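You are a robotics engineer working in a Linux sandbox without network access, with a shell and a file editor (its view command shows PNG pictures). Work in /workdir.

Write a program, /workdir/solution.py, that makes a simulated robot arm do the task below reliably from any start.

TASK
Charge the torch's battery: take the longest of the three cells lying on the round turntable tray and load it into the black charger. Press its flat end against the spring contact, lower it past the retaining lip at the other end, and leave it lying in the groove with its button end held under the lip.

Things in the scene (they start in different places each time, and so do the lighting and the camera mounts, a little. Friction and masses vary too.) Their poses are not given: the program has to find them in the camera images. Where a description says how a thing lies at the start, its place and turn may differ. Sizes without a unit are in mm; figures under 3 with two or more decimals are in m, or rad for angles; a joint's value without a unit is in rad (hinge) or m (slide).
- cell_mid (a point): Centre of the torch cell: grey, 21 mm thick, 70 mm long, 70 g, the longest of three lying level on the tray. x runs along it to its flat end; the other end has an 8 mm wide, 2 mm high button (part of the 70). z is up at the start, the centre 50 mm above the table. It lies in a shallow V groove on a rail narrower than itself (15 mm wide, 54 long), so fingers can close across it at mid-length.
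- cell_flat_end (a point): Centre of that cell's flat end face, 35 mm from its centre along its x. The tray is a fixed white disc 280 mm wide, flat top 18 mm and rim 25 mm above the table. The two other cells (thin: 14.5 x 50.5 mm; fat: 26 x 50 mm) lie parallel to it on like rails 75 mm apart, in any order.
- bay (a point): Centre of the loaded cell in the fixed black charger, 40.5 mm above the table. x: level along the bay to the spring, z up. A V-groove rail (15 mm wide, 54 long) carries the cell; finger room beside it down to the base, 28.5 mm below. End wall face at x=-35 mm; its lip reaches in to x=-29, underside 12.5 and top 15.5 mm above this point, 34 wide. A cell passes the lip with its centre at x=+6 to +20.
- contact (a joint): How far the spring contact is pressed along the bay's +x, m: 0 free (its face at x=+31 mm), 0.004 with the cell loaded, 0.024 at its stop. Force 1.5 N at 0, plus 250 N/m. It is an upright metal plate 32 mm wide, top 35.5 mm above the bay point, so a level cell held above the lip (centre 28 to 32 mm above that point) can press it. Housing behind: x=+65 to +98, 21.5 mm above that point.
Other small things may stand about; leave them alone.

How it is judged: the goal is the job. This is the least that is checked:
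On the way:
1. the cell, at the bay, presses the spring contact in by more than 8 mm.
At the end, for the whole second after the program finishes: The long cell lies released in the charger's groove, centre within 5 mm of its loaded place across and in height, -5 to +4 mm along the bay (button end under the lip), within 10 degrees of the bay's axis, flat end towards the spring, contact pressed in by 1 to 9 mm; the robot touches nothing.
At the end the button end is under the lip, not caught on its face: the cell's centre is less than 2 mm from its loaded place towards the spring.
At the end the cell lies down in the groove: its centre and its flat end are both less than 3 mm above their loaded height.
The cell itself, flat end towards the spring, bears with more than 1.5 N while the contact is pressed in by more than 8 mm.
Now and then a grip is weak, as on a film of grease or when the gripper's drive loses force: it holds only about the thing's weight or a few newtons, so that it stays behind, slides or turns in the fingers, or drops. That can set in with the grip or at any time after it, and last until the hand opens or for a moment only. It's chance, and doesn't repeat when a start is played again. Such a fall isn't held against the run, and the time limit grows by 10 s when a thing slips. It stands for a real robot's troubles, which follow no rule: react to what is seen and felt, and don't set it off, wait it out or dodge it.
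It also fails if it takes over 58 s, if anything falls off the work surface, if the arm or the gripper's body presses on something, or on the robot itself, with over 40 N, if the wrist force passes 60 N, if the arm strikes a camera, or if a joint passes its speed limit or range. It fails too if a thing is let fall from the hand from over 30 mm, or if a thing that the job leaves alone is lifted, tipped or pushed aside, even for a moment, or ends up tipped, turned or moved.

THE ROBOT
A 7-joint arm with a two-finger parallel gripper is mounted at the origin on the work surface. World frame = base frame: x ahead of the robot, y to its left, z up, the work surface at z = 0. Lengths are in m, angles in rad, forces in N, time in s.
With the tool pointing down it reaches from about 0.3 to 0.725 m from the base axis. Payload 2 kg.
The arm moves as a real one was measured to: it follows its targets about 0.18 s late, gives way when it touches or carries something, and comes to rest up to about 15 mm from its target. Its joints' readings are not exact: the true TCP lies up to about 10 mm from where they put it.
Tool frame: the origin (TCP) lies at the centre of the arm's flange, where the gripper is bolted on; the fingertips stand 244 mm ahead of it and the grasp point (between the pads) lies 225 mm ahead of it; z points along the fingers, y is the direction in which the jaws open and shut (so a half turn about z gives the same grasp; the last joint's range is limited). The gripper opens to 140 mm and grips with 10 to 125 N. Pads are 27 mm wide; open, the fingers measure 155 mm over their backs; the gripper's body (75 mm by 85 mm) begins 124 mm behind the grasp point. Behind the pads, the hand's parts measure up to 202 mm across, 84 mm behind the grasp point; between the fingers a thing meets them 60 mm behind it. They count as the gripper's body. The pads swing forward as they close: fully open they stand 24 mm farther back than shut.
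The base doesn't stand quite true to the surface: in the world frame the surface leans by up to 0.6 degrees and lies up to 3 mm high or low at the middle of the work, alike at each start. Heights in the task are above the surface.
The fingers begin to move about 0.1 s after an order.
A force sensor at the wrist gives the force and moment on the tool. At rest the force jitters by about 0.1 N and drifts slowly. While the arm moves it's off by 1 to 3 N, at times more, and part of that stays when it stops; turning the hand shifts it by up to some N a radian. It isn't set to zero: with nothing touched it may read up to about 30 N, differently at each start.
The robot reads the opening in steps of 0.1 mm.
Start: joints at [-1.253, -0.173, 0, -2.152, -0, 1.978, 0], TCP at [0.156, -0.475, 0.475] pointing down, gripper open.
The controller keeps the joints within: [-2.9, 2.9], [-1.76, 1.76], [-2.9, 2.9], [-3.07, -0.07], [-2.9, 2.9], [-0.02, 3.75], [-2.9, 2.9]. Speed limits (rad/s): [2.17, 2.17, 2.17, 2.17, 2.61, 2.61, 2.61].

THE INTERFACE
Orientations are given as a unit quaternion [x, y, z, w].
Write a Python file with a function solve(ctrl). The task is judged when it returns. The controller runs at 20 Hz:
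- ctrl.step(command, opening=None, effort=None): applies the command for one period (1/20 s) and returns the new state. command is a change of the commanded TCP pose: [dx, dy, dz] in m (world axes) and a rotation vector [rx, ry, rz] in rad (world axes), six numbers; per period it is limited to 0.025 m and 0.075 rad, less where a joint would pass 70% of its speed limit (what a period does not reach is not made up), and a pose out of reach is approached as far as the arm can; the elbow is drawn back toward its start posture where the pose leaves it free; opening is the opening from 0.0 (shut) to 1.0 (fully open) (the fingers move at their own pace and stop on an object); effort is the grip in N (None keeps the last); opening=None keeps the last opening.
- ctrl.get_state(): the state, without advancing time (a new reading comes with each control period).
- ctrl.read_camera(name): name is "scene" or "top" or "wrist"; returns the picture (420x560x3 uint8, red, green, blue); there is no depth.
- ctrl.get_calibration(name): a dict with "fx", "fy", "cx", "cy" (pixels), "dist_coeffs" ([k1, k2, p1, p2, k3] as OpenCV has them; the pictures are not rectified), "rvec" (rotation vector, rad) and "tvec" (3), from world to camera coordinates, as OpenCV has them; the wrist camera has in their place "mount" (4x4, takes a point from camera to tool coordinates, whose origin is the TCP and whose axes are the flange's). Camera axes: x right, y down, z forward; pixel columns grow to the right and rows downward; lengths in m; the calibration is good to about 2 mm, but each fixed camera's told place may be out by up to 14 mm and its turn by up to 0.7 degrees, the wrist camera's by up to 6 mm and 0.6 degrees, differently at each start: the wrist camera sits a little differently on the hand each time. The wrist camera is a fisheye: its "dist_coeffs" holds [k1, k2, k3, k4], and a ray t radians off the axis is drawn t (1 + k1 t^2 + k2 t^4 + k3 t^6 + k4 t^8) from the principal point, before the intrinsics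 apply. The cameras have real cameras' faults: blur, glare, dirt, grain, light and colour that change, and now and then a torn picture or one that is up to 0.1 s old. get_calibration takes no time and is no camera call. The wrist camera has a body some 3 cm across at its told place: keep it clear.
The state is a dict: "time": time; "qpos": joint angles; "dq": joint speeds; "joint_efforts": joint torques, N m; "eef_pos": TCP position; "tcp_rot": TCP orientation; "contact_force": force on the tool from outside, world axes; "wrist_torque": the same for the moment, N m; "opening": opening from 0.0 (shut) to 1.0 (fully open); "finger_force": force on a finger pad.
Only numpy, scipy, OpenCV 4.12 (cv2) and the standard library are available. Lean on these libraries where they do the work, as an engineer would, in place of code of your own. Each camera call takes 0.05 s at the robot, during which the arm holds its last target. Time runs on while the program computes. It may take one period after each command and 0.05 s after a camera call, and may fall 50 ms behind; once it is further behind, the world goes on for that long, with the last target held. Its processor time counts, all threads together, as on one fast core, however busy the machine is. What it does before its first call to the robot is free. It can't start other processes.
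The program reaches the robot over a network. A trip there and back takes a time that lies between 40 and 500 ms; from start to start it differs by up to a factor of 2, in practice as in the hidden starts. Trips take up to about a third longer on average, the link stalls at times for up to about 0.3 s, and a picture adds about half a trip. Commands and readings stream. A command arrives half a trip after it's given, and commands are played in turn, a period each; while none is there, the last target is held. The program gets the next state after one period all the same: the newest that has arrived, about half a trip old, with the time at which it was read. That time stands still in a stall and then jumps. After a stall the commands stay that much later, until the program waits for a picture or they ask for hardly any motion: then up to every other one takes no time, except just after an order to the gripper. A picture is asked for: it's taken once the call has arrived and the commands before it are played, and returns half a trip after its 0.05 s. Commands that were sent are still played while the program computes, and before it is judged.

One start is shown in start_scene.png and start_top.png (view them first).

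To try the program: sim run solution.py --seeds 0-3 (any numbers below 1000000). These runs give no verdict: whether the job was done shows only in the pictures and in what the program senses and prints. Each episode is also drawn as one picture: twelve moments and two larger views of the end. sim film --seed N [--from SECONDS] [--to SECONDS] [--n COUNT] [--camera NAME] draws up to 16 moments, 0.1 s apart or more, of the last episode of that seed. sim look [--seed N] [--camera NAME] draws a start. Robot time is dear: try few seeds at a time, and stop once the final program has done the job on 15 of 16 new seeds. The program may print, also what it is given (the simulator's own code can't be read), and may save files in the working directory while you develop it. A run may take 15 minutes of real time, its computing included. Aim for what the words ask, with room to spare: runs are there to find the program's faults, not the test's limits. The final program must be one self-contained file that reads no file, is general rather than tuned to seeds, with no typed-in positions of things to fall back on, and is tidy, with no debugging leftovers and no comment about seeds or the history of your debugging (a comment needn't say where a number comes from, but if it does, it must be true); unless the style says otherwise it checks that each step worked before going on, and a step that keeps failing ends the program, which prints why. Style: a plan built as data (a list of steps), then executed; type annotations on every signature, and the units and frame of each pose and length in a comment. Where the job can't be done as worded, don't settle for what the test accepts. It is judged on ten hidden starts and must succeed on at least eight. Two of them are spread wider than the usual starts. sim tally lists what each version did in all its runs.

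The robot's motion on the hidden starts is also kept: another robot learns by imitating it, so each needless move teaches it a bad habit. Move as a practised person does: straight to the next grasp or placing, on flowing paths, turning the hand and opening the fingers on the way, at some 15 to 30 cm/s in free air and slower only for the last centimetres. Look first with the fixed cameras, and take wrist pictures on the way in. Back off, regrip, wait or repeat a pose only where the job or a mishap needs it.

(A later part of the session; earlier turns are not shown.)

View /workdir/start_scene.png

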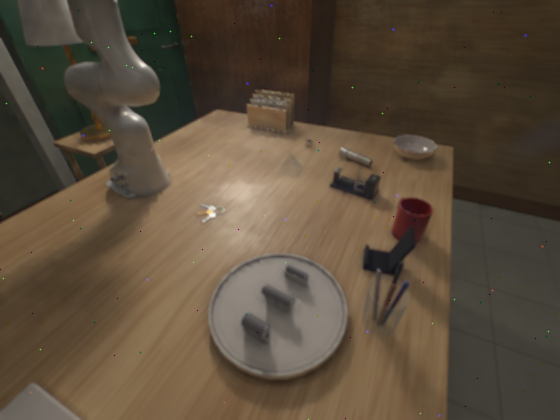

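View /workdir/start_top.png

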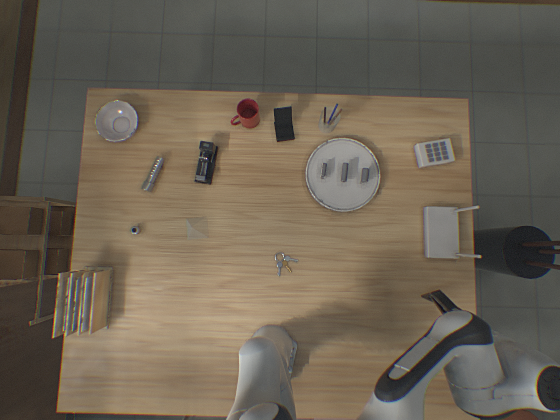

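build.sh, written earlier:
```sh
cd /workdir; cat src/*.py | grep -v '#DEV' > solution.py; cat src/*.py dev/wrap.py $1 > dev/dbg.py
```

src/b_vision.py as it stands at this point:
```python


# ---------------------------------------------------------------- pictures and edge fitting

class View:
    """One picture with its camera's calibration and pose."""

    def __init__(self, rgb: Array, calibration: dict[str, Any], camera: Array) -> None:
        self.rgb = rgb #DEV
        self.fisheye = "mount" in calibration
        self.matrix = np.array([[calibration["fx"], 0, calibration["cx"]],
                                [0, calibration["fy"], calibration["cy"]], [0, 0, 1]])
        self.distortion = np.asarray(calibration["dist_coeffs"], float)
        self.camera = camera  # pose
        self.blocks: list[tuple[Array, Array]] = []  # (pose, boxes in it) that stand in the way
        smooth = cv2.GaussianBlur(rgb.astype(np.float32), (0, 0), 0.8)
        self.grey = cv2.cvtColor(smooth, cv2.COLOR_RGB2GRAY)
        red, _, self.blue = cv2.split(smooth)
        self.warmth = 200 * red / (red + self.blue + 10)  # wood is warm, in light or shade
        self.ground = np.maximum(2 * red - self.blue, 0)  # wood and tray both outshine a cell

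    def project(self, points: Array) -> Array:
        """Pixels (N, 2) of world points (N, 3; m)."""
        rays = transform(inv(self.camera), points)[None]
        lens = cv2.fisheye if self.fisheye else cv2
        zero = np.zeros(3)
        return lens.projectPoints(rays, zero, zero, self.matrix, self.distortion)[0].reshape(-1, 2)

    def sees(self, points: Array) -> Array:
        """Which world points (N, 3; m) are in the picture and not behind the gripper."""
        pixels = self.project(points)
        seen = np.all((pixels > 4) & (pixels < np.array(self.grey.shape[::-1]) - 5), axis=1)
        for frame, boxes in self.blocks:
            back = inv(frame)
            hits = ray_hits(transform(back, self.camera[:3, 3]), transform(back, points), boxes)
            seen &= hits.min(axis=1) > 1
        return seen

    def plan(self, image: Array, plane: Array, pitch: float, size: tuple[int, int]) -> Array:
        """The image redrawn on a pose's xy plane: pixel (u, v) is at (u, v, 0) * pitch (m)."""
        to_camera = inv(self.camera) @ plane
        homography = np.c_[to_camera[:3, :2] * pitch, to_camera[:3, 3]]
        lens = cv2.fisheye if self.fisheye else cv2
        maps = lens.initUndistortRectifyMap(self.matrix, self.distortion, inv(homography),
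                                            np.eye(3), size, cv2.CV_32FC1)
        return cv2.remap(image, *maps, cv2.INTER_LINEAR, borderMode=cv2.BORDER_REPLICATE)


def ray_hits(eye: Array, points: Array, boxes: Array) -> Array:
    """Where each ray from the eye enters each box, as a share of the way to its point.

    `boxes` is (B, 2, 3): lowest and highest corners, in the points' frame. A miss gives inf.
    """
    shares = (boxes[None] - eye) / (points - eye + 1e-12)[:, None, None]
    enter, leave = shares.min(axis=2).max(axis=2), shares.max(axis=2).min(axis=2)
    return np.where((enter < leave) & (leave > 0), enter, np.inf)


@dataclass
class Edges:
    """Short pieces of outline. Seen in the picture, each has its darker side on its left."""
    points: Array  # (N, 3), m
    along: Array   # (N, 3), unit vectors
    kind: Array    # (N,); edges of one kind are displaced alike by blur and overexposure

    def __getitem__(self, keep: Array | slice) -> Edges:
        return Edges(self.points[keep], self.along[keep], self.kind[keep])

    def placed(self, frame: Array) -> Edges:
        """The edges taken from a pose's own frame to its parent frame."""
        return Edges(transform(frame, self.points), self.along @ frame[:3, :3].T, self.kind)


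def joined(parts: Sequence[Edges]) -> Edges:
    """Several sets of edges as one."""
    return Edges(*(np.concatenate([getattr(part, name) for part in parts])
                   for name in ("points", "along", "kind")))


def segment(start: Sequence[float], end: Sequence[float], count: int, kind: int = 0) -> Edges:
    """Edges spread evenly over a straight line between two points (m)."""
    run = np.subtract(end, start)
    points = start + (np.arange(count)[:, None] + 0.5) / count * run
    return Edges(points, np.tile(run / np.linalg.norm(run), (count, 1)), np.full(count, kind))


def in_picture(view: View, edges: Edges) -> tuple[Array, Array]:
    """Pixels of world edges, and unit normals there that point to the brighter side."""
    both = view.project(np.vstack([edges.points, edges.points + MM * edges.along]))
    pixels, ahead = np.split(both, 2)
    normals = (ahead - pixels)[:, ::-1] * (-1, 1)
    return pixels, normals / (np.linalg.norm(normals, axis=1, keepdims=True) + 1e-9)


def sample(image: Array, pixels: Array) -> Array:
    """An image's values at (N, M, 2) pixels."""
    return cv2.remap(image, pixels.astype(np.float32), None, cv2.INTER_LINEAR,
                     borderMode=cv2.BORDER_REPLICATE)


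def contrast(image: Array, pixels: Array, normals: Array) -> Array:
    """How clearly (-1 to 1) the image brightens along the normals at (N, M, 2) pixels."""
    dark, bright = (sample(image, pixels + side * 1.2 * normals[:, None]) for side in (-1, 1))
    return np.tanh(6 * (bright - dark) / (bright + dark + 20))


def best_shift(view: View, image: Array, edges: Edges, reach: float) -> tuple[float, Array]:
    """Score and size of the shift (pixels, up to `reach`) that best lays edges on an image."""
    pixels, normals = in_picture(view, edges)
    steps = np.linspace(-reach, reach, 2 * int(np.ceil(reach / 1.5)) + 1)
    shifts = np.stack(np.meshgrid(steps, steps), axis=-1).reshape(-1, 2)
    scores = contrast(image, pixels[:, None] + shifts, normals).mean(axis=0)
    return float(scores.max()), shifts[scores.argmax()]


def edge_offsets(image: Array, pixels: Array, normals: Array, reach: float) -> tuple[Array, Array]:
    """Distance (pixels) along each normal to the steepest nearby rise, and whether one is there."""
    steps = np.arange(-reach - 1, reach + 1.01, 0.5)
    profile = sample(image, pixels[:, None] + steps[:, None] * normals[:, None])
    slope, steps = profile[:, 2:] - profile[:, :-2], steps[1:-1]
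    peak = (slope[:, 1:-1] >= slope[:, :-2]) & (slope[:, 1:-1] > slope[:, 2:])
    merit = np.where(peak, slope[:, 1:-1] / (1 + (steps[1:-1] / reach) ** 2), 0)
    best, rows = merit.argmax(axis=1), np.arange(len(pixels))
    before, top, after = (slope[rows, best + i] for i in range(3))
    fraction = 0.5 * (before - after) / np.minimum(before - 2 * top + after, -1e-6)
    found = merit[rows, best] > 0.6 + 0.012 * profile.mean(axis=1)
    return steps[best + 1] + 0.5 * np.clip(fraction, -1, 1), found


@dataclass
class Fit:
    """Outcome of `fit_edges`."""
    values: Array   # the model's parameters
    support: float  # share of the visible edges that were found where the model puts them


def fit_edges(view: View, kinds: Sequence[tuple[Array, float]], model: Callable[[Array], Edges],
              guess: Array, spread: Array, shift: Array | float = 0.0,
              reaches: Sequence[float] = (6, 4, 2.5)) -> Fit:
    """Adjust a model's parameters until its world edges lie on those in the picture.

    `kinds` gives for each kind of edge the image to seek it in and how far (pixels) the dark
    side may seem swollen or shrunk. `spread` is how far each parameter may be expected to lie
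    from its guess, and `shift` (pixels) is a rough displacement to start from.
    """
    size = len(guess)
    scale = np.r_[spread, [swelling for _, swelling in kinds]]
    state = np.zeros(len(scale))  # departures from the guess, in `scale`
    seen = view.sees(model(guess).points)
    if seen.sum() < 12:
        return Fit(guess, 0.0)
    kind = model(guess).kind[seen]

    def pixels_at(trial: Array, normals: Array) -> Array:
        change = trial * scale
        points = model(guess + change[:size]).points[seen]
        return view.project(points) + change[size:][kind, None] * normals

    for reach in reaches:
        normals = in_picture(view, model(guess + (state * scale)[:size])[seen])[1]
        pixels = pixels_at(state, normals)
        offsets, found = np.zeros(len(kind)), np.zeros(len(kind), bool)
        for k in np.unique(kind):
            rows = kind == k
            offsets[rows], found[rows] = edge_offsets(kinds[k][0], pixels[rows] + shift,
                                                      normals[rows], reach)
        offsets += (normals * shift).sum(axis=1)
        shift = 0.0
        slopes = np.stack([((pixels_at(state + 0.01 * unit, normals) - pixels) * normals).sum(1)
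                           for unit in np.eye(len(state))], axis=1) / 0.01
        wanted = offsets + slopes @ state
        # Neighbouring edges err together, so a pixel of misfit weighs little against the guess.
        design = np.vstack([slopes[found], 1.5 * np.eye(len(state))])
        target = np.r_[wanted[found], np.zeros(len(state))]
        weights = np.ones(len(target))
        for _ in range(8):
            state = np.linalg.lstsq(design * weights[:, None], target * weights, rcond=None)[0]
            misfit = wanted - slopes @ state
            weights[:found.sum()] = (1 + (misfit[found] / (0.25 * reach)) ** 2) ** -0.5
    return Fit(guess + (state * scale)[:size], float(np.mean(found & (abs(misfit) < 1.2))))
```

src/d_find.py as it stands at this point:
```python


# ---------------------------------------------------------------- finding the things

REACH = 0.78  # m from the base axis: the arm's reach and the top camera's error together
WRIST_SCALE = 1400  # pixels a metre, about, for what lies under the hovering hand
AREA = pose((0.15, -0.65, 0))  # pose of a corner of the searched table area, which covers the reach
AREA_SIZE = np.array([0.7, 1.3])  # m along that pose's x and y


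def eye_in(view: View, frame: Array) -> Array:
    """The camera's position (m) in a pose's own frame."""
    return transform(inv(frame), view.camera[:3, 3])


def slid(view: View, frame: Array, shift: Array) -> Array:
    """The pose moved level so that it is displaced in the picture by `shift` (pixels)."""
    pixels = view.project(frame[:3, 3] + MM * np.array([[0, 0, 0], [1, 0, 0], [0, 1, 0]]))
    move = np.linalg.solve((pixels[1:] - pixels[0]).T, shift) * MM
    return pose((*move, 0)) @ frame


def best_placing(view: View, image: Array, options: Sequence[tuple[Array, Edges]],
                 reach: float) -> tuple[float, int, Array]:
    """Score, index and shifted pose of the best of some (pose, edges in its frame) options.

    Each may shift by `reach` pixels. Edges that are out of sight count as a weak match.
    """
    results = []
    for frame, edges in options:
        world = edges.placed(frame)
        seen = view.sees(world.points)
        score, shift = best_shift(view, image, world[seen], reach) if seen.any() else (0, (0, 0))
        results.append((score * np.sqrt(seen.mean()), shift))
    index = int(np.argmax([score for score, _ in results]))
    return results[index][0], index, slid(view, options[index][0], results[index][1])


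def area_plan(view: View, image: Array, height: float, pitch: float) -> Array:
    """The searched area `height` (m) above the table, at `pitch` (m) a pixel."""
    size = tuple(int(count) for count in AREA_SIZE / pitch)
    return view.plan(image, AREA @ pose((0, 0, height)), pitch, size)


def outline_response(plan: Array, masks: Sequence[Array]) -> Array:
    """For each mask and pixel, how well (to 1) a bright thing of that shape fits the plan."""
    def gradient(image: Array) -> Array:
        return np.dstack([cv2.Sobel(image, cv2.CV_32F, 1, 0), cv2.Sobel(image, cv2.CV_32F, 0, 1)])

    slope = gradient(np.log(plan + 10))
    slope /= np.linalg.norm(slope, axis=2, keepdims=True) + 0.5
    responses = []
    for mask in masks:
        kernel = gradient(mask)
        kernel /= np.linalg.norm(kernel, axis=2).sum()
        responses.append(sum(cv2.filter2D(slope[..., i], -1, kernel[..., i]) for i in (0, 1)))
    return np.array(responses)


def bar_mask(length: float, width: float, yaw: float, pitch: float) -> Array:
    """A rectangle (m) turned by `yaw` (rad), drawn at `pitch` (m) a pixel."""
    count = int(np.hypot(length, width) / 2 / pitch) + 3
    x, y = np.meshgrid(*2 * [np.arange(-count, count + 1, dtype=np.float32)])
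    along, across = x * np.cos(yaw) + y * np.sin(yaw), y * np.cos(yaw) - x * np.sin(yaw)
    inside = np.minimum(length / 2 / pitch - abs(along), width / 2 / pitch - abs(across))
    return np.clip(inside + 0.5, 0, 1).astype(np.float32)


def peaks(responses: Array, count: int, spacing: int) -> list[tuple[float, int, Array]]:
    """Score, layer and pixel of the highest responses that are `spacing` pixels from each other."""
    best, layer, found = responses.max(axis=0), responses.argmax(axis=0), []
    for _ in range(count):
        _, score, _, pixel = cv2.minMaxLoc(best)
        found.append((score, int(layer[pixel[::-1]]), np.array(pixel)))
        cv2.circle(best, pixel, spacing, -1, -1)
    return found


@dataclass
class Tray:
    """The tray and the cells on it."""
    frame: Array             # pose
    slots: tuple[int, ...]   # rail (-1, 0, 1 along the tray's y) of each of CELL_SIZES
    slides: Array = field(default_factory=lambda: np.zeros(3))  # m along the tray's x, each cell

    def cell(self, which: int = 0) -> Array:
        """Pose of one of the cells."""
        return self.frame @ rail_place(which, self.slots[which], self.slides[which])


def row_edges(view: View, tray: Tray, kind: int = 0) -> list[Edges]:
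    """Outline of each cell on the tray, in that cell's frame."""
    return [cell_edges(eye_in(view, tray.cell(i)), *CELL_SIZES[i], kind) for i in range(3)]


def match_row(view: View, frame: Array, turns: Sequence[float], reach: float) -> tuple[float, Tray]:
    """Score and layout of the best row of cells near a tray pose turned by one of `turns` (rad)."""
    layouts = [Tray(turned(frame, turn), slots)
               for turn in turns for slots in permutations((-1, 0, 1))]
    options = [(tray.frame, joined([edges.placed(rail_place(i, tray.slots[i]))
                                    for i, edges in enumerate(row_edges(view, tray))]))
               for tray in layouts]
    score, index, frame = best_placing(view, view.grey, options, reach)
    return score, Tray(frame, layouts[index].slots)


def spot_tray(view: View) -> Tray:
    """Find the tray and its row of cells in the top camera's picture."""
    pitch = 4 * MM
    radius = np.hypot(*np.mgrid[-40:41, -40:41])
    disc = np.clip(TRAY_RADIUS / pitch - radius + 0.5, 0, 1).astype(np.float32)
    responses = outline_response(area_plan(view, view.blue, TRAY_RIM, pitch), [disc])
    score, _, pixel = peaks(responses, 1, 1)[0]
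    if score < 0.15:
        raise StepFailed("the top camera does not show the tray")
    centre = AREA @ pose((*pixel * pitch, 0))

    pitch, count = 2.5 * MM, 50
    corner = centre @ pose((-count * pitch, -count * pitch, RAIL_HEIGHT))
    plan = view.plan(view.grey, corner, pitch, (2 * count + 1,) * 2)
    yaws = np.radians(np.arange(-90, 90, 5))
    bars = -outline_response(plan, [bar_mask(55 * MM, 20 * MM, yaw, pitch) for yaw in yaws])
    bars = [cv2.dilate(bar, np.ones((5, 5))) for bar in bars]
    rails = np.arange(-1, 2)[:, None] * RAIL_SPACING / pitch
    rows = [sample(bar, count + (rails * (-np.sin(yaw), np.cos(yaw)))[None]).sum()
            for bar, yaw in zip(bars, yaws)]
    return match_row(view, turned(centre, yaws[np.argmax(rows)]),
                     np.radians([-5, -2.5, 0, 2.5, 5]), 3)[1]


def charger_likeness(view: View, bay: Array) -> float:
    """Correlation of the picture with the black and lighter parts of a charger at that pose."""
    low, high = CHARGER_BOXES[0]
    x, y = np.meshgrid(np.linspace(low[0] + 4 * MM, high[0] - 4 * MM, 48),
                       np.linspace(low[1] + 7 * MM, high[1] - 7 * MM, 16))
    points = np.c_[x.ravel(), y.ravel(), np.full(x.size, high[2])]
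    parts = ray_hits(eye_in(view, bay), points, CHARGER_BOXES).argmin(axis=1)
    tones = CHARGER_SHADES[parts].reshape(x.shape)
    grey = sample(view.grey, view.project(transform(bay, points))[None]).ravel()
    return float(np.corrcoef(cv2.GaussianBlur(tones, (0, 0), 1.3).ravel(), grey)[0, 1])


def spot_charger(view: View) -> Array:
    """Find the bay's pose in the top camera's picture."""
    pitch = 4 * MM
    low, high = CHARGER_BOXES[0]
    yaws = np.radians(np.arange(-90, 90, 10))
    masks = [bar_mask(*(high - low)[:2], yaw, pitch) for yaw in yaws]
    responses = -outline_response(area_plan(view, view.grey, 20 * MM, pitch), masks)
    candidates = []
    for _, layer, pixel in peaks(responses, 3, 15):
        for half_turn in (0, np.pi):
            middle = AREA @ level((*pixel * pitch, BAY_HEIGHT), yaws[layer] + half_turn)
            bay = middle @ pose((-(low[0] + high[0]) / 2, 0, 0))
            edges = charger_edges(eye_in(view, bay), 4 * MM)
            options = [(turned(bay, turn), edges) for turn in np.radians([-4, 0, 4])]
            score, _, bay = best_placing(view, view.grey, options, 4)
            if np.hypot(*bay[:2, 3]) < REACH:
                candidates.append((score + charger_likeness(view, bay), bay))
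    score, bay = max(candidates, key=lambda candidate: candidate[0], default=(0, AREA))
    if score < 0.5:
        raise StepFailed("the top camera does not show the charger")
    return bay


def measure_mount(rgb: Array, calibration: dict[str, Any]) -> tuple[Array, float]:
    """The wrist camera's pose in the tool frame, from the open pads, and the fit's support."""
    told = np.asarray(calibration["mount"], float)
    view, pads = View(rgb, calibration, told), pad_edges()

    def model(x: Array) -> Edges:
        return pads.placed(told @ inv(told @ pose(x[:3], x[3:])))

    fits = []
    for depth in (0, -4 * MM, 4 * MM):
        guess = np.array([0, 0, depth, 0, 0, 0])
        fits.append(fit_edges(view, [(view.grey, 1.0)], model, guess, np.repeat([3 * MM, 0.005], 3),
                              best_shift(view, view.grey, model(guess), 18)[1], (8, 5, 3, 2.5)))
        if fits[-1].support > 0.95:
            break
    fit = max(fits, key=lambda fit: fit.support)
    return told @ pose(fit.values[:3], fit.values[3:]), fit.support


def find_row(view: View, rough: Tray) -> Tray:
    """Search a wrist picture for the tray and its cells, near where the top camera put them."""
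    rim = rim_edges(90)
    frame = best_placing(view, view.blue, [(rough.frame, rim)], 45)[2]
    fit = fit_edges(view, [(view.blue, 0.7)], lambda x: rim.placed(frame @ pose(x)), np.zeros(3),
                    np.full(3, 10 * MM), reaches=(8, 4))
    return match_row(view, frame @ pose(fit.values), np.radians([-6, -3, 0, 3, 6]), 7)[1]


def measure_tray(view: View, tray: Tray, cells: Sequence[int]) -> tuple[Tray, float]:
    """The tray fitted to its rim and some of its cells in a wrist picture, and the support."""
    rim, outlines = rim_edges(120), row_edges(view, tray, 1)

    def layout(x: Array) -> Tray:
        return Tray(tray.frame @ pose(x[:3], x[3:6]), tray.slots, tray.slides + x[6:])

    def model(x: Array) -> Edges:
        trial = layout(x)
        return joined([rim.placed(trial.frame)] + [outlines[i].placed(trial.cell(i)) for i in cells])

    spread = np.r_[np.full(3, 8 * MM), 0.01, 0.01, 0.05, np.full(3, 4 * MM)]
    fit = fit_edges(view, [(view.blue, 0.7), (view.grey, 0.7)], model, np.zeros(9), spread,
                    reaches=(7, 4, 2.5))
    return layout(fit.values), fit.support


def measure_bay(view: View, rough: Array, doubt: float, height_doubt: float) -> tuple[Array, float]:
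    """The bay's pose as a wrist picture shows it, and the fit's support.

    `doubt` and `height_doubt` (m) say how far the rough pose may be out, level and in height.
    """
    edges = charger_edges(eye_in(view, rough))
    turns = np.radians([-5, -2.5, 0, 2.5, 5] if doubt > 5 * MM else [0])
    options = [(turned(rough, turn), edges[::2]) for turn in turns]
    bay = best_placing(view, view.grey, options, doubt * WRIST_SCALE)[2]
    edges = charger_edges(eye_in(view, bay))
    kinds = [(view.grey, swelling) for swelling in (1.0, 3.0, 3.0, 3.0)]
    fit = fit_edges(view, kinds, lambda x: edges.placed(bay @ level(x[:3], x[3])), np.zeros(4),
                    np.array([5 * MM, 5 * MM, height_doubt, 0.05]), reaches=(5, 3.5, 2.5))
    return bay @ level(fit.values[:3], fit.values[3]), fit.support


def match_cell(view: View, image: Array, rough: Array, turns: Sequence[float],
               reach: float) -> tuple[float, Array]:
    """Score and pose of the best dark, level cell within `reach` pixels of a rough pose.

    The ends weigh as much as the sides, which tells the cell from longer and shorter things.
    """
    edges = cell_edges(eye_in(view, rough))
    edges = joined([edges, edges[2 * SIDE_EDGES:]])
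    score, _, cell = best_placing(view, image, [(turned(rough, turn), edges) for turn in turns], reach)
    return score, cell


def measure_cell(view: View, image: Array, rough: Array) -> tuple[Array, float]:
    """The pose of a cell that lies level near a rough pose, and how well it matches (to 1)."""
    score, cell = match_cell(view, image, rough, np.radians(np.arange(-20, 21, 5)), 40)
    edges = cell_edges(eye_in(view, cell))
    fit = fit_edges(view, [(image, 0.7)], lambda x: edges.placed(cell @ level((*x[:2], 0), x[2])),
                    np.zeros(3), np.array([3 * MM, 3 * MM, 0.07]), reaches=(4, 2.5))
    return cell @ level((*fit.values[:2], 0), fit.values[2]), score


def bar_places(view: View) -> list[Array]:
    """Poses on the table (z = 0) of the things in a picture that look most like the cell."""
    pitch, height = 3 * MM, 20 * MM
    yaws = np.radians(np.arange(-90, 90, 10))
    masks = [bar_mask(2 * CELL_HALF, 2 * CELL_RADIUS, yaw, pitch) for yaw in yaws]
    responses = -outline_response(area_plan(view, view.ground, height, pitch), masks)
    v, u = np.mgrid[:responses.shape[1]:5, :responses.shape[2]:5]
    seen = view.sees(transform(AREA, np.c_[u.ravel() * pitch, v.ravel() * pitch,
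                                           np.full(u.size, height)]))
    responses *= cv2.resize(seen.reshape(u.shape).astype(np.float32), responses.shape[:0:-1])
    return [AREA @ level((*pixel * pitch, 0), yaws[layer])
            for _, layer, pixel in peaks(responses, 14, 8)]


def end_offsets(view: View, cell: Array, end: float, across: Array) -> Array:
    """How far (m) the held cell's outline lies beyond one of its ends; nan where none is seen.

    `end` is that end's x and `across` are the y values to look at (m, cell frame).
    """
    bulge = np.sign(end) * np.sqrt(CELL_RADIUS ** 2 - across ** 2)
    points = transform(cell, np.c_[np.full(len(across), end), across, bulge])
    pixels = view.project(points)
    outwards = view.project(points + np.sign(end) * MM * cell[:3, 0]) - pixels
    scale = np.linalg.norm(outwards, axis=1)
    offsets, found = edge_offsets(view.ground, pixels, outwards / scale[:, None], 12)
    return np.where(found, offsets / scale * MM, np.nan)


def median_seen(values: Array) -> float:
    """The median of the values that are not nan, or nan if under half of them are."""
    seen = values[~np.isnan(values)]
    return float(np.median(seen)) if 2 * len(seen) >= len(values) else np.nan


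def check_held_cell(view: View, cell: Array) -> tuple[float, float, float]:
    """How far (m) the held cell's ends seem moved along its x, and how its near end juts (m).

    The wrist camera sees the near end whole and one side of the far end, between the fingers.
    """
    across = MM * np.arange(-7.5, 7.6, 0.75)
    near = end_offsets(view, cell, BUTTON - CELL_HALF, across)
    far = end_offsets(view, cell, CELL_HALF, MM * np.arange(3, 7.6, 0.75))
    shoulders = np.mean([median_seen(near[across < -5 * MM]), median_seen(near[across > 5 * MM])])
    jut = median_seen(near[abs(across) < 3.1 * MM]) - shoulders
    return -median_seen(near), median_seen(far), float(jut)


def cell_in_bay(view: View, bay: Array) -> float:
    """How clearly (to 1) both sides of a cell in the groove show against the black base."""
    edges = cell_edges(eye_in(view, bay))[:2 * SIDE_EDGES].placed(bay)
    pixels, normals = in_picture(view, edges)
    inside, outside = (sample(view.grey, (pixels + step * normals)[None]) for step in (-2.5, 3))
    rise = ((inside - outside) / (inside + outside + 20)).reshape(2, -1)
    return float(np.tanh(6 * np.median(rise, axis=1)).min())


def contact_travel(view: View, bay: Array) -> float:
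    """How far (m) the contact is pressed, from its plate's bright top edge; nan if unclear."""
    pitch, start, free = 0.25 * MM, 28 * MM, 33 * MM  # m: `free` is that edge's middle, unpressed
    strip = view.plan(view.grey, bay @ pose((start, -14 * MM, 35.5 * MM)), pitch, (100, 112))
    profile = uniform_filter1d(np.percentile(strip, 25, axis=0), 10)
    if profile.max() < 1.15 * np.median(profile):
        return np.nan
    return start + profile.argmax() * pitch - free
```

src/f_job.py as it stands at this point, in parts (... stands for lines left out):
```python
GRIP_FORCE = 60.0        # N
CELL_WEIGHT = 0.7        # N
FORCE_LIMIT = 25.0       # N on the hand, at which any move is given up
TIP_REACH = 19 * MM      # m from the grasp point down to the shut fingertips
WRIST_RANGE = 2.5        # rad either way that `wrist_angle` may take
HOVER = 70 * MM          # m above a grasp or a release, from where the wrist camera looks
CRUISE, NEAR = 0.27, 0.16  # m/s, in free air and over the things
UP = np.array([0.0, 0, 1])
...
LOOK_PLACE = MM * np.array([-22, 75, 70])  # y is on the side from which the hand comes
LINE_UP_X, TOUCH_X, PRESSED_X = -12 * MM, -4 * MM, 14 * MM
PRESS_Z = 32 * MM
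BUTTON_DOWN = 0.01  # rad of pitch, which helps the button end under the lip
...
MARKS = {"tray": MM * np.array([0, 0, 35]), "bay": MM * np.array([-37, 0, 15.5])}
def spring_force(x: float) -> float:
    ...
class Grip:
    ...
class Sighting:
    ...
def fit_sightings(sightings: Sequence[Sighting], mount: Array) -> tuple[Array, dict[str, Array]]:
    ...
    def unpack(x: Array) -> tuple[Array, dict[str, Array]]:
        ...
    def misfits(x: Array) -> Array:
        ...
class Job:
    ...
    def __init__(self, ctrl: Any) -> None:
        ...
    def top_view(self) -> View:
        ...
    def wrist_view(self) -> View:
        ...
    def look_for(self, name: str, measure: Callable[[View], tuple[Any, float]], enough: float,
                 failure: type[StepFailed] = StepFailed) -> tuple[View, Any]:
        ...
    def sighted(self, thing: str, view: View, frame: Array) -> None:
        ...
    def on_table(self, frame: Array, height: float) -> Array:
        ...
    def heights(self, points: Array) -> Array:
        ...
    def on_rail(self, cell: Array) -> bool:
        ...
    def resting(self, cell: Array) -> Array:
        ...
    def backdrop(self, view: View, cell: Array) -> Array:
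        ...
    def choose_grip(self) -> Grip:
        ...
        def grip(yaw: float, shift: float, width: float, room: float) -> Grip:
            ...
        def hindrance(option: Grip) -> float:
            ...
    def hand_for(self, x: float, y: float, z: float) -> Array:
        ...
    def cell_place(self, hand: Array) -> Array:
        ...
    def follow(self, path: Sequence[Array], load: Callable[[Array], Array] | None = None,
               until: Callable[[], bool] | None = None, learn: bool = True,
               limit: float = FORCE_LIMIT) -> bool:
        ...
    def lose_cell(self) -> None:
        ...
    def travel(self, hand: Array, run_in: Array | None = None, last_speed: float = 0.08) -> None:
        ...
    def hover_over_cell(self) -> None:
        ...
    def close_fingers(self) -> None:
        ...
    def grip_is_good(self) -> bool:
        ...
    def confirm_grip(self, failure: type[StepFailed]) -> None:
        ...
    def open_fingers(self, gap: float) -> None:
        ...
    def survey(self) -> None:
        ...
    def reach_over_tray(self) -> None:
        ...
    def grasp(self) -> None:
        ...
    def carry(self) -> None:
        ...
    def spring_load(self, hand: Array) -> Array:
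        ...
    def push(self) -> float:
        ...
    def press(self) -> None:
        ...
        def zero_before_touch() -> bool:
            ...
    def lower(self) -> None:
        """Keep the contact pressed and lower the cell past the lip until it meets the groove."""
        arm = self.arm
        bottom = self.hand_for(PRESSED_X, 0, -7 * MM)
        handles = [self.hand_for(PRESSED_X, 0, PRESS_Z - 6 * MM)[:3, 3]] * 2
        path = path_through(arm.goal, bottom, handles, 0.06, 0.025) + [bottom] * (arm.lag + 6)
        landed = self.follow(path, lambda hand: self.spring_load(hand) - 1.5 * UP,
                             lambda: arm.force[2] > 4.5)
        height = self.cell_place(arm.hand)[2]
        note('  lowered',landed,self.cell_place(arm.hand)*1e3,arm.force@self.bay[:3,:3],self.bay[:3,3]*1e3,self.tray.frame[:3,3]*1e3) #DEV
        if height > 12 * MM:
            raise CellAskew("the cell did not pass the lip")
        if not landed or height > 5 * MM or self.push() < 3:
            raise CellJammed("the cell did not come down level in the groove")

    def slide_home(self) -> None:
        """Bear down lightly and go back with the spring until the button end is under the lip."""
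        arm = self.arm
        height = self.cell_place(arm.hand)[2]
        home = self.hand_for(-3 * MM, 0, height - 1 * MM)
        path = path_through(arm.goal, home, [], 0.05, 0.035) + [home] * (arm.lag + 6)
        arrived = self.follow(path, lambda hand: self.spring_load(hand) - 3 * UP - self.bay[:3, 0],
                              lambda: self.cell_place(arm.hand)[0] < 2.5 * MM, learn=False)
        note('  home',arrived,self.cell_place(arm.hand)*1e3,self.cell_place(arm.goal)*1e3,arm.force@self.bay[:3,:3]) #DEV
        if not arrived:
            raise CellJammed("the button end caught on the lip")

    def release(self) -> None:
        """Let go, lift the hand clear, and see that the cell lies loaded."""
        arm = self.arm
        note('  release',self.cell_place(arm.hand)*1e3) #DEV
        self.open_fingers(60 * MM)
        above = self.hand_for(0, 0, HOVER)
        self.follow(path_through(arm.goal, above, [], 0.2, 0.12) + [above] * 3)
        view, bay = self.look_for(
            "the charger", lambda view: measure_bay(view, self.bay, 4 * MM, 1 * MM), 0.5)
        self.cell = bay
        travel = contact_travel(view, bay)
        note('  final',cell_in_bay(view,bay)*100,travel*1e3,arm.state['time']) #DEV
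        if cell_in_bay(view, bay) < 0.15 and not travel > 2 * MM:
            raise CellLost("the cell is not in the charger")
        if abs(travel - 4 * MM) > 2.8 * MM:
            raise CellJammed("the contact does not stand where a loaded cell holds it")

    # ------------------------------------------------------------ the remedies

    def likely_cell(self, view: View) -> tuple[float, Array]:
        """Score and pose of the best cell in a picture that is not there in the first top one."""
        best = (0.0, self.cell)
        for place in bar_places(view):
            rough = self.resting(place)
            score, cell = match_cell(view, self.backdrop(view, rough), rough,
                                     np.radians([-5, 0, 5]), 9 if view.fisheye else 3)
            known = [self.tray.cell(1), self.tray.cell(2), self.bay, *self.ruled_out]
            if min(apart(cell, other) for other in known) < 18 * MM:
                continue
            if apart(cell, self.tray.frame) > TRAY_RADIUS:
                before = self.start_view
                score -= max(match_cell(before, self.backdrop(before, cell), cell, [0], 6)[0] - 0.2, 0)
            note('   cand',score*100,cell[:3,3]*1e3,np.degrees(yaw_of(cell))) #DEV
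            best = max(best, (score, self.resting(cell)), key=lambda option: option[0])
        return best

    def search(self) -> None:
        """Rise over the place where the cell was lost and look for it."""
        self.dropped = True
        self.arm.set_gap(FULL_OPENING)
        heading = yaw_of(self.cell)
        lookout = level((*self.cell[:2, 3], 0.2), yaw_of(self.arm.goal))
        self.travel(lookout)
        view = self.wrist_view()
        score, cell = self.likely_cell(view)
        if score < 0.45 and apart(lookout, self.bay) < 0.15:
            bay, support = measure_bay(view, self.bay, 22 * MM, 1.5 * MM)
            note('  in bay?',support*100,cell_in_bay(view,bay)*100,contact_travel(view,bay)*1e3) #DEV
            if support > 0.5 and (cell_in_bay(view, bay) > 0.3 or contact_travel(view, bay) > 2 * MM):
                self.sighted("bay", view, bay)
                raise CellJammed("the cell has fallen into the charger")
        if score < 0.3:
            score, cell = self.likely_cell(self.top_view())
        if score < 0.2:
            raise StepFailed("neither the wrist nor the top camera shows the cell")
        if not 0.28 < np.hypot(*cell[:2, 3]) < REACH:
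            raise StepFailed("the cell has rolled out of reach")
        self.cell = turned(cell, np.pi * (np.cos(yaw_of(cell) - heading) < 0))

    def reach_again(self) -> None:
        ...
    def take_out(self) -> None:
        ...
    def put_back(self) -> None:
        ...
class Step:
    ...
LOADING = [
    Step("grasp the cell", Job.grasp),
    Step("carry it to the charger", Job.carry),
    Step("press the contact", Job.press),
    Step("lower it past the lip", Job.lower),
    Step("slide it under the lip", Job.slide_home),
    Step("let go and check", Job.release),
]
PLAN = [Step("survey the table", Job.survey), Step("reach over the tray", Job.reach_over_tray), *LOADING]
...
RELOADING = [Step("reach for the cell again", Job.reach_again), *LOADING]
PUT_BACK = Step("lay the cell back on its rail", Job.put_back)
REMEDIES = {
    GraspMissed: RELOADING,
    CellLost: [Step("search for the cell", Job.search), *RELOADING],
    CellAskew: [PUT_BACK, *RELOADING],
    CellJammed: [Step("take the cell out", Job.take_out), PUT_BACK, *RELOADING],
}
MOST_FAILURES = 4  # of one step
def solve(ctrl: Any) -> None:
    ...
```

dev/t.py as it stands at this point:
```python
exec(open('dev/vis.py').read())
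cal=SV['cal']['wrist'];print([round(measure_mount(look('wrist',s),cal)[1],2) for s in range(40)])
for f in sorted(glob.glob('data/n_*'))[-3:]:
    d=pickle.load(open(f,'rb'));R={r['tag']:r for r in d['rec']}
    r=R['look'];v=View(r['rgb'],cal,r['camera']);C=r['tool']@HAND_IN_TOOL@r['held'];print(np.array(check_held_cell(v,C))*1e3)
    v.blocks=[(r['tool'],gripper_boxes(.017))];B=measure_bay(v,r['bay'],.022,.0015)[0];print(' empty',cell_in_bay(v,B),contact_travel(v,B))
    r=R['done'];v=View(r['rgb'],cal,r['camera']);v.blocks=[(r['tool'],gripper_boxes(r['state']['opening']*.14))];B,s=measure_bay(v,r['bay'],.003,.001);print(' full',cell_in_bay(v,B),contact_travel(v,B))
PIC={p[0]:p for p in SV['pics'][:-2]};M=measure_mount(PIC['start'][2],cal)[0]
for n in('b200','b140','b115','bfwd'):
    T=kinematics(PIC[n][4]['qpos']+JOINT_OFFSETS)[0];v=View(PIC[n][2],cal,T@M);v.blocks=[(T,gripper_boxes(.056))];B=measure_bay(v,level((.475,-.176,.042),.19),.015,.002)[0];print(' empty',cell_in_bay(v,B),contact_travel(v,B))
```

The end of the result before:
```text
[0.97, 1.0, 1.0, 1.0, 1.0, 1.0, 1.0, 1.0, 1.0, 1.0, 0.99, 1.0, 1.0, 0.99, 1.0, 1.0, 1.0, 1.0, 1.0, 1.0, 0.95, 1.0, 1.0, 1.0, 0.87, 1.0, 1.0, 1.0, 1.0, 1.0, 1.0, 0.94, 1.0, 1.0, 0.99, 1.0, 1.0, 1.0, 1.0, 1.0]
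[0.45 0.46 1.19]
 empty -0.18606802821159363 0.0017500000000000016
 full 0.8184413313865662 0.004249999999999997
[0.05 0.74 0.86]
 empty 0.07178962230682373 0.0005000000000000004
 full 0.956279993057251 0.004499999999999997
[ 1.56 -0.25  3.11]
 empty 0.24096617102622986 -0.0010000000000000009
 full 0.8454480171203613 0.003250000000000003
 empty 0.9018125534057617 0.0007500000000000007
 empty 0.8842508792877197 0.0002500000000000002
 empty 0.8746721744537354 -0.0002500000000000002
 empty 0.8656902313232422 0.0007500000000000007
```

```bash
cd /workdir; python3 - <<'E'
s=open('src/b_vision.py').read()
i=s.index("def edge_offsets");j=s.index("    slope, steps = profile")
s=s[:i]+'''def edge_offsets(image: Array, pixels: Array, normals: Array, reach: float,
                 pooled: bool = False) -> tuple[Array, Array]:
    """Distance (pixels) along each normal to the steepest nearby rise, and whether one is there.

    With `pooled` the profiles are averaged first, and there is a single answer.
    """
    steps = np.arange(-reach - 1, reach + 1.01, 0.5)
    profile = sample(image, pixels[:, None] + steps[:, None] * normals[:, None])
    if pooled:
        profile = profile.mean(axis=0, keepdims=True)
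'''+s[j:].replace("np.arange(len(pixels))","np.arange(len(profile))")
open('src/b_vision.py','w').write(s)
s=open('src/d_find.py').read()
i=s.index("def end_offsets");j=s.index("def contact_travel")
s=s[:i]+'''def end_offset(view: View, cell: Array, end: float, across: tuple[float, float],
               reach: float) -> float:
    """How far (m) the held cell's outline lies beyond one of its ends; nan if none is seen.

    `end` is that end's x and `across` the span of y to look at (m, cell frame); the outline is
    sought within `reach` pixels.
    """
    y, outwards = np.linspace(*across, 12), np.sign(end)
    points = transform(cell, np.c_[np.full(12, end), y, outwards * np.sqrt(CELL_RADIUS ** 2 - y ** 2)])
    pixels = view.project(points)
    stride = view.project(points + outwards * MM * cell[:3, 0]) - pixels
    scale = np.linalg.norm(stride, axis=1).mean()
    offsets, found = edge_offsets(view.ground, pixels, stride / scale, reach, pooled=True)
    return offsets[0] / scale * MM if found[0] else np.nan


def check_held_cell(view: View, cell: Array) -> tuple[float, float, float]:
    """How far (m) the held cell's near and far ends seem moved along its x, and how far the
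    middle of the near end juts beyond its shoulders (m), as only the button does.

    The wrist camera sees the near end whole and one side of the far end, between the fingers.
    """
    near = BUTTON - CELL_HALF
    moved = -end_offset(view, cell, near, (-7 * MM, 7 * MM), 20)
    left, middle, right = (end_offset(view, cell, near + np.nan_to_num(moved), MM * span, 3.5)
                           for span in np.array([[-7.5, -5.5], [-2.5, 2.5], [5.5, 7.5]]))
    return moved, end_offset(view, cell, CELL_HALF, (3 * MM, 7.5 * MM), 12), middle - (left + right) / 2


'''+s[j:]
open('src/d_find.py','w').write(s)
s=open('src/f_job.py').read()
s=s.replace("""cell_in_bay(view,bay)*100,travel*1e3""","travel*1e3").replace("""        if cell_in_bay(view, bay) < 0.15 and not travel > 2 * MM:
            raise CellLost("the cell is not in the charger")
        if abs(travel - 4 * MM) > 2.8 * MM:
            raise CellJammed("the contact does not stand where a loaded cell holds it")
""","""        if travel < 1.8 * MM:
            raise CellLost("the contact has sprung back")
        if travel > 6.8 * MM:
            raise CellJammed("the contact is pressed in further than a loaded cell holds it")
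        if np.isnan(travel):
            print("The contact does not show clearly; going by what the hand felt.")
""")
i=s.index("        if score < 0.45 and apart");j=s.index("        if score < 0.3:")
s=s[:i]+'''        if score < 0.4 and apart(lookout, self.bay) < 0.1 and self.is_untried(self.bay):
            self.ruled_out.append(self.bay)
            self.sighted("bay", *self.look_for(
                "the charger", lambda view: measure_bay(view, self.bay, 22 * MM, 1.5 * MM), 0.4))
            raise CellJammed("it is not beside the charger, so it must lie in it")
'''+s[j:]
s=s.replace("""            known = [self.tray.cell(1), self.tray.cell(2), self.bay, *self.ruled_out]
            if min(apart(cell, other) for other in known) < 18 * MM:
""","""            known = (self.tray.cell(1), self.tray.cell(2), self.bay)
            if min(apart(cell, other) for other in known) < 15 * MM or not self.is_untried(cell):
""").replace('''    def likely_cell(''','''    def is_untried(self, place: Array) -> bool:
        """Whether the cell has not yet been sought in vain at a pose."""
        return all(apart(place, other) > 15 * MM for other in self.ruled_out)

    def likely_cell(''')
s=s.replace('''            raise CellJammed("the cell did not come down level in the groove")
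''','''            raise CellJammed("the cell did not come down level in the groove")
        self.bay = raised(self.bay, height)
''').replace('''        height = self.cell_place(arm.hand)[2]
        home = self.hand_for(-3 * MM, 0, height - 1 * MM)''','''        home = self.hand_for(-3 * MM, 0, -1 * MM)''')
open('src/f_job.py','w').write(s)
E
sed -i 's/cell_in_bay(v,B),//' dev/t.py; python3 dev/t.py | tail -13; sh build.sh; sim run dev/dbg.py --seeds 4-7
```

```text
[0.47 0.4  1.15]
 empty 0.0017500000000000016
 full 0.004249999999999997
[0.13 0.77 0.78]
 empty 0.0005000000000000004
 full 0.004499999999999997
[ 1.   -0.21  0.51]
 empty -0.0010000000000000009
 full 0.003250000000000003
 empty 0.0007500000000000007
 empty 0.0002500000000000002
 empty -0.0002500000000000002
 empty 0.0007500000000000007
seed 4: ran (24.52 s, 0.63 s of it while the program computed)
  peaks (forces smoothed over 0.04 s; joint_speed as a share of its limit): {'wrist_N': 8.79, 'joint_speed': 0.31}
  printed:
      mount 100.0 5
      look the tray 84.4
      sighted tray [ 0. -0.  0.  0.  0. -0.  0.] [625.3  81.9   3.2] [-0.2  0.2  0. ]
      look tray again 84.4
      sighted tray [-0.   0.3  0.1  0.1  4.7  3.5 -0.3] [625.9  84.1   3.6] [ 0.7  1.5 -0.9]
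      held [-1.1  0.7 -5.   0.6] 17.4
      look the charger 88.7
      in hand [ 3.4 -0.4  0.3] bay moved [  4.5  -9.    0.1  -0.1   0.2 -19.9]
      sighted bay [-0.   0.3  0.1  0.1  4.7  3.5 -0.3] [ 552.9 -125.7   43. ] [ 0.  0. -0.]
    Could not carry it to the charger: the cell has moved in the fingers.
      put [ 0.7 -0.9 -0.2 -1.6 -1.  -0.2] [-1.  -1.2  3.4]
      look the cell 46.3
      cell [639.3 157.2  54.1] -12.1 True
      held [-0.6  0.3 -6.7 -0.5] 17.3
      look the charger 88.9
      in hand [ 4.2 -0.3  0.3] bay moved [ 0.2 -0.1  0.1  0.  -0.   1.1]
      sighted bay [ 0.   0.2  0.1  0.1  4.5  3.4 -0.4] [ 553.  -125.7   43.1] [-0.1  0.  -0. ]
      pressed 95.7 [ 0.6 -1.3 -0.  -0.   0.  -2.1] [13.1  1.3 32.5] [-5.7  0.6  1. ]
      sighted bay [ 0.   0.8  0.4 -1.4 -0.4  1.2 -1.3] [ 551.4 -127.2   41.6] [-2.1 -0.2 -1.4]
      lowered True [13.5  0.  -0.6] [-7.   0.4  4.8] [ 551.4 -127.2   41.6] [624.8  82.6   2.7]
      home True [ 2.2  0.1 -0.2] [-3. -0. -1.] [-2.8  0.2  4.4]
      release [ 2.2  0.1 -0.2]
      look the charger 95.0
      final 4.2 23.1
    The cell is loaded.
    /workdir/data/r_1799219578942.pkl
seed 5: ran (26.05 s, 0.62 s of it while the program computed)
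  peaks (forces smoothed over 0.04 s; joint_speed as a share of its limit): {'wrist_N': 10.36, 'joint_speed': 0.34}
  printed:
      mount 100.0 4
      look the tray 88.8
      sighted tray [0. 0. 0. 0. 0. 0. 0.] [ 588.  -236.9    1. ] [-0.4  0.3  0. ]
      look tray again 69.2
      sighted tray [-0.  -0.  -0.1 -0.6  3.9 -5.6 -0. ] [ 5.860e+02 -2.342e+02 -1.000e-01] [-1.4  1.3  0.7]
      held [-1.7  0.1 -5.9 -4.8] 17.4
      look the charger 91.3
      in hand [1.  4.2 1. ] bay moved [ -6.6  -4.5   0.3  -0.2   0.3 -32.1]
      sighted bay [-0.  -0.  -0.1 -0.6  3.9 -5.6 -0. ] [532.2 316.9  45.3] [ 0.  0. -0.]
    Could not carry it to the charger: the cell has moved in the fingers.
      put [ 1.2  0.4 -0.2 -0.1 -2.6  0.5] [-1.   1.   4.4]
      look the cell 46.7
      cell [ 600.2 -307.6   49.2] 10.3 True
      held [-0.1  0.4 -6.7 -0.4] 17.4
      look the charger 88.3
      in hand [1.2 nan 0.7] bay moved [ 0.7  0.3  0.1  0.  -0.   4.9]
      sighted bay [-0.   0.   0.  -0.6  3.8 -5.8 -0. ] [532.4 317.1  45.4] [-0.5 -0.1 -0. ]
      pressed 87.7 [-0.5  0.6  0.2 -0.   0.  -5.8] [13.5 -1.2 31.6] [-6.5 -0.1  2.2]
      sighted bay [ 0.   0.7 -0.4 -0.7  2.6 -6.2 -3.9] [531.9 316.5  44.7] [ 0.  -1.2 -0.9]
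      lowered True [14.3  1.4  0.8] [-7.2 -0.5  5.7] [531.9 316.5  44.7] [ 585.  -234.5   -0.7]
      home True [1.9 1.3 0.1] [-3. -0. -1.] [-3.4 -0.5  5.1]
      release [1.9 1.3 0.1]
      look the charger 90.9
      final 4.0 24.6
    The cell is loaded.
    /workdir/data/r_1799219585191.pkl
seed 6: ran (16.26 s, 0.44 s of it while the program computed)
  peaks (forces smoothed over 0.04 s; joint_speed as a share of its limit): {'wrist_N': 9.71, 'joint_speed': 0.34}
  printed:
      mount 100.0 4
      look the tray 86.4
      sighted tray [ 0.  0.  0.  0.  0. -0.  0.] [587.6 250.2   6. ] [-0.3  0.3  0. ]
      look tray again 87.8
      sighted tray [-0.   0.3 -0.3 -0.7 15.2 -3.3 -0.3] [582.3 252.6   4.4] [-3.4  1.5 -1.9]
      held [-3.3  0.2 -5.7 -9.2] 17.3
      look the charger 80.6
      in hand [1.5 0.5 nan] bay moved [ 0.5  2.  -0.   0.1 -0.2 26.2]
      sighted bay [-0.   0.3 -0.3 -0.7 15.2 -3.3 -0.3] [ 485.2 -240.9   41.4] [0. 0. 0.]
      pressed 83.3 [ 0.1 -0.7  0.1 -0.   0.  -0.8] [13.3  1.3 31.8] [-6.1  1.5  1.3]
      sighted bay [ 0.   0.7 -0.  -1.1 13.6 -4.   0. ] [ 484.6 -241.3   40.6] [-0.6  0.3 -0.9]
      lowered True [13.7 -0.4  0.6] [-6.8  1.5  4.9] [ 484.6 -241.3   40.6] [581.9 252.2   4. ]
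      home True [ 0.6 -0.5 -0.2] [-3.  0. -1.] [-2.7  1.1  4.4]
      release [ 0.6 -0.5 -0.2]
      look the charger 85.0
      final 4.7 14.9
    The cell is loaded.
    /workdir/data/r_1799219566458.pkl
seed 7: ran (23.68 s, 0.6 s of it while the program computed)
  peaks (forces smoothed over 0.04 s; joint_speed as a share of its limit): {'wrist_N': 8.97, 'joint_speed': 0.24}
  printed:
      mount 100.0 4
      look the tray 90.7
      sighted tray [ 0.  0.  0. -0.  0. -0.  0.] [ 546.1 -274.2    1.4] [-0.3  0.1  0. ]
      look tray again 76.8
      sighted tray [-0.  -0.  -0.1 -0.8  5.4 -8.7 -0. ] [ 5.425e+02 -2.708e+02  1.000e-01] [-2.1  2.  -1.3]
      held [ -1.9  -0.1  -6.2 -10.2] 17.3
      look the charger 83.0
      in hand [-0.1 -2.8  nan] bay moved [ 6.8 -5.2  0.2  0.  -0.   0.5]
      sighted bay [ 0.  -0.  -0.1 -0.8  5.4 -8.7 -0. ] [499.5 137.1  44.4] [-0.  0. -0.]
    Could not carry it to the charger: the cell has moved in the fingers.
      put [ 1.  -0.4  0.  -2.2 -1.6 -1.4] [-0.1  1.1  3.9]
      look the cell 46.4
      cell [ 543.5 -271.1   50.1] -27.5 True
      held [-0.8  0.4 -7.2  1.5] 17.2
      look the charger 91.9
      in hand [ 1.6 -1.7  nan] bay moved [ 0.   0.1  0.3  0.  -0.1  6.4]
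      sighted bay [-0.  -0.  -0.1 -0.8  5.3 -8.7 -0.1] [499.5 137.3  44.5] [-0.1  0.  -0.2]
      pressed 91.0 [-0.1 -1.  -0.2 -0.   0.  -0.2] [12.7 -1.1 31.4] [-5.8 -0.5  0.6]
      sighted bay [ 0.  -0.7  0.3  0.2  2.5 -6.4  0.2] [501.  136.6  45.6] [1.7 0.3 1.3]
      lowered True [14.  -0.2 -1.6] [-6.9 -0.   4.8] [501.  136.6  45.6] [ 543.8 -272.     1.1]
      home True [ 1.8 -0.1 -0.2] [-3. -0. -1.] [-2.4 -0.   4.6]
      release [ 1.8 -0.1 -0.2]
      look the charger 89.8
      final 4.2 22.3
    The cell is loaded.
    /workdir/data/r_1799219580321.pkl
seed 4 drawn, picture: /workdir/pics/film_9_4.png
seed 5 drawn, picture: /workdir/pics/film_9_5.png
seed 6 drawn, picture: /workdir/pics/film_9_6.png
seed 7 drawn, picture: /workdir/pics/film_9_7.png
4 run
```

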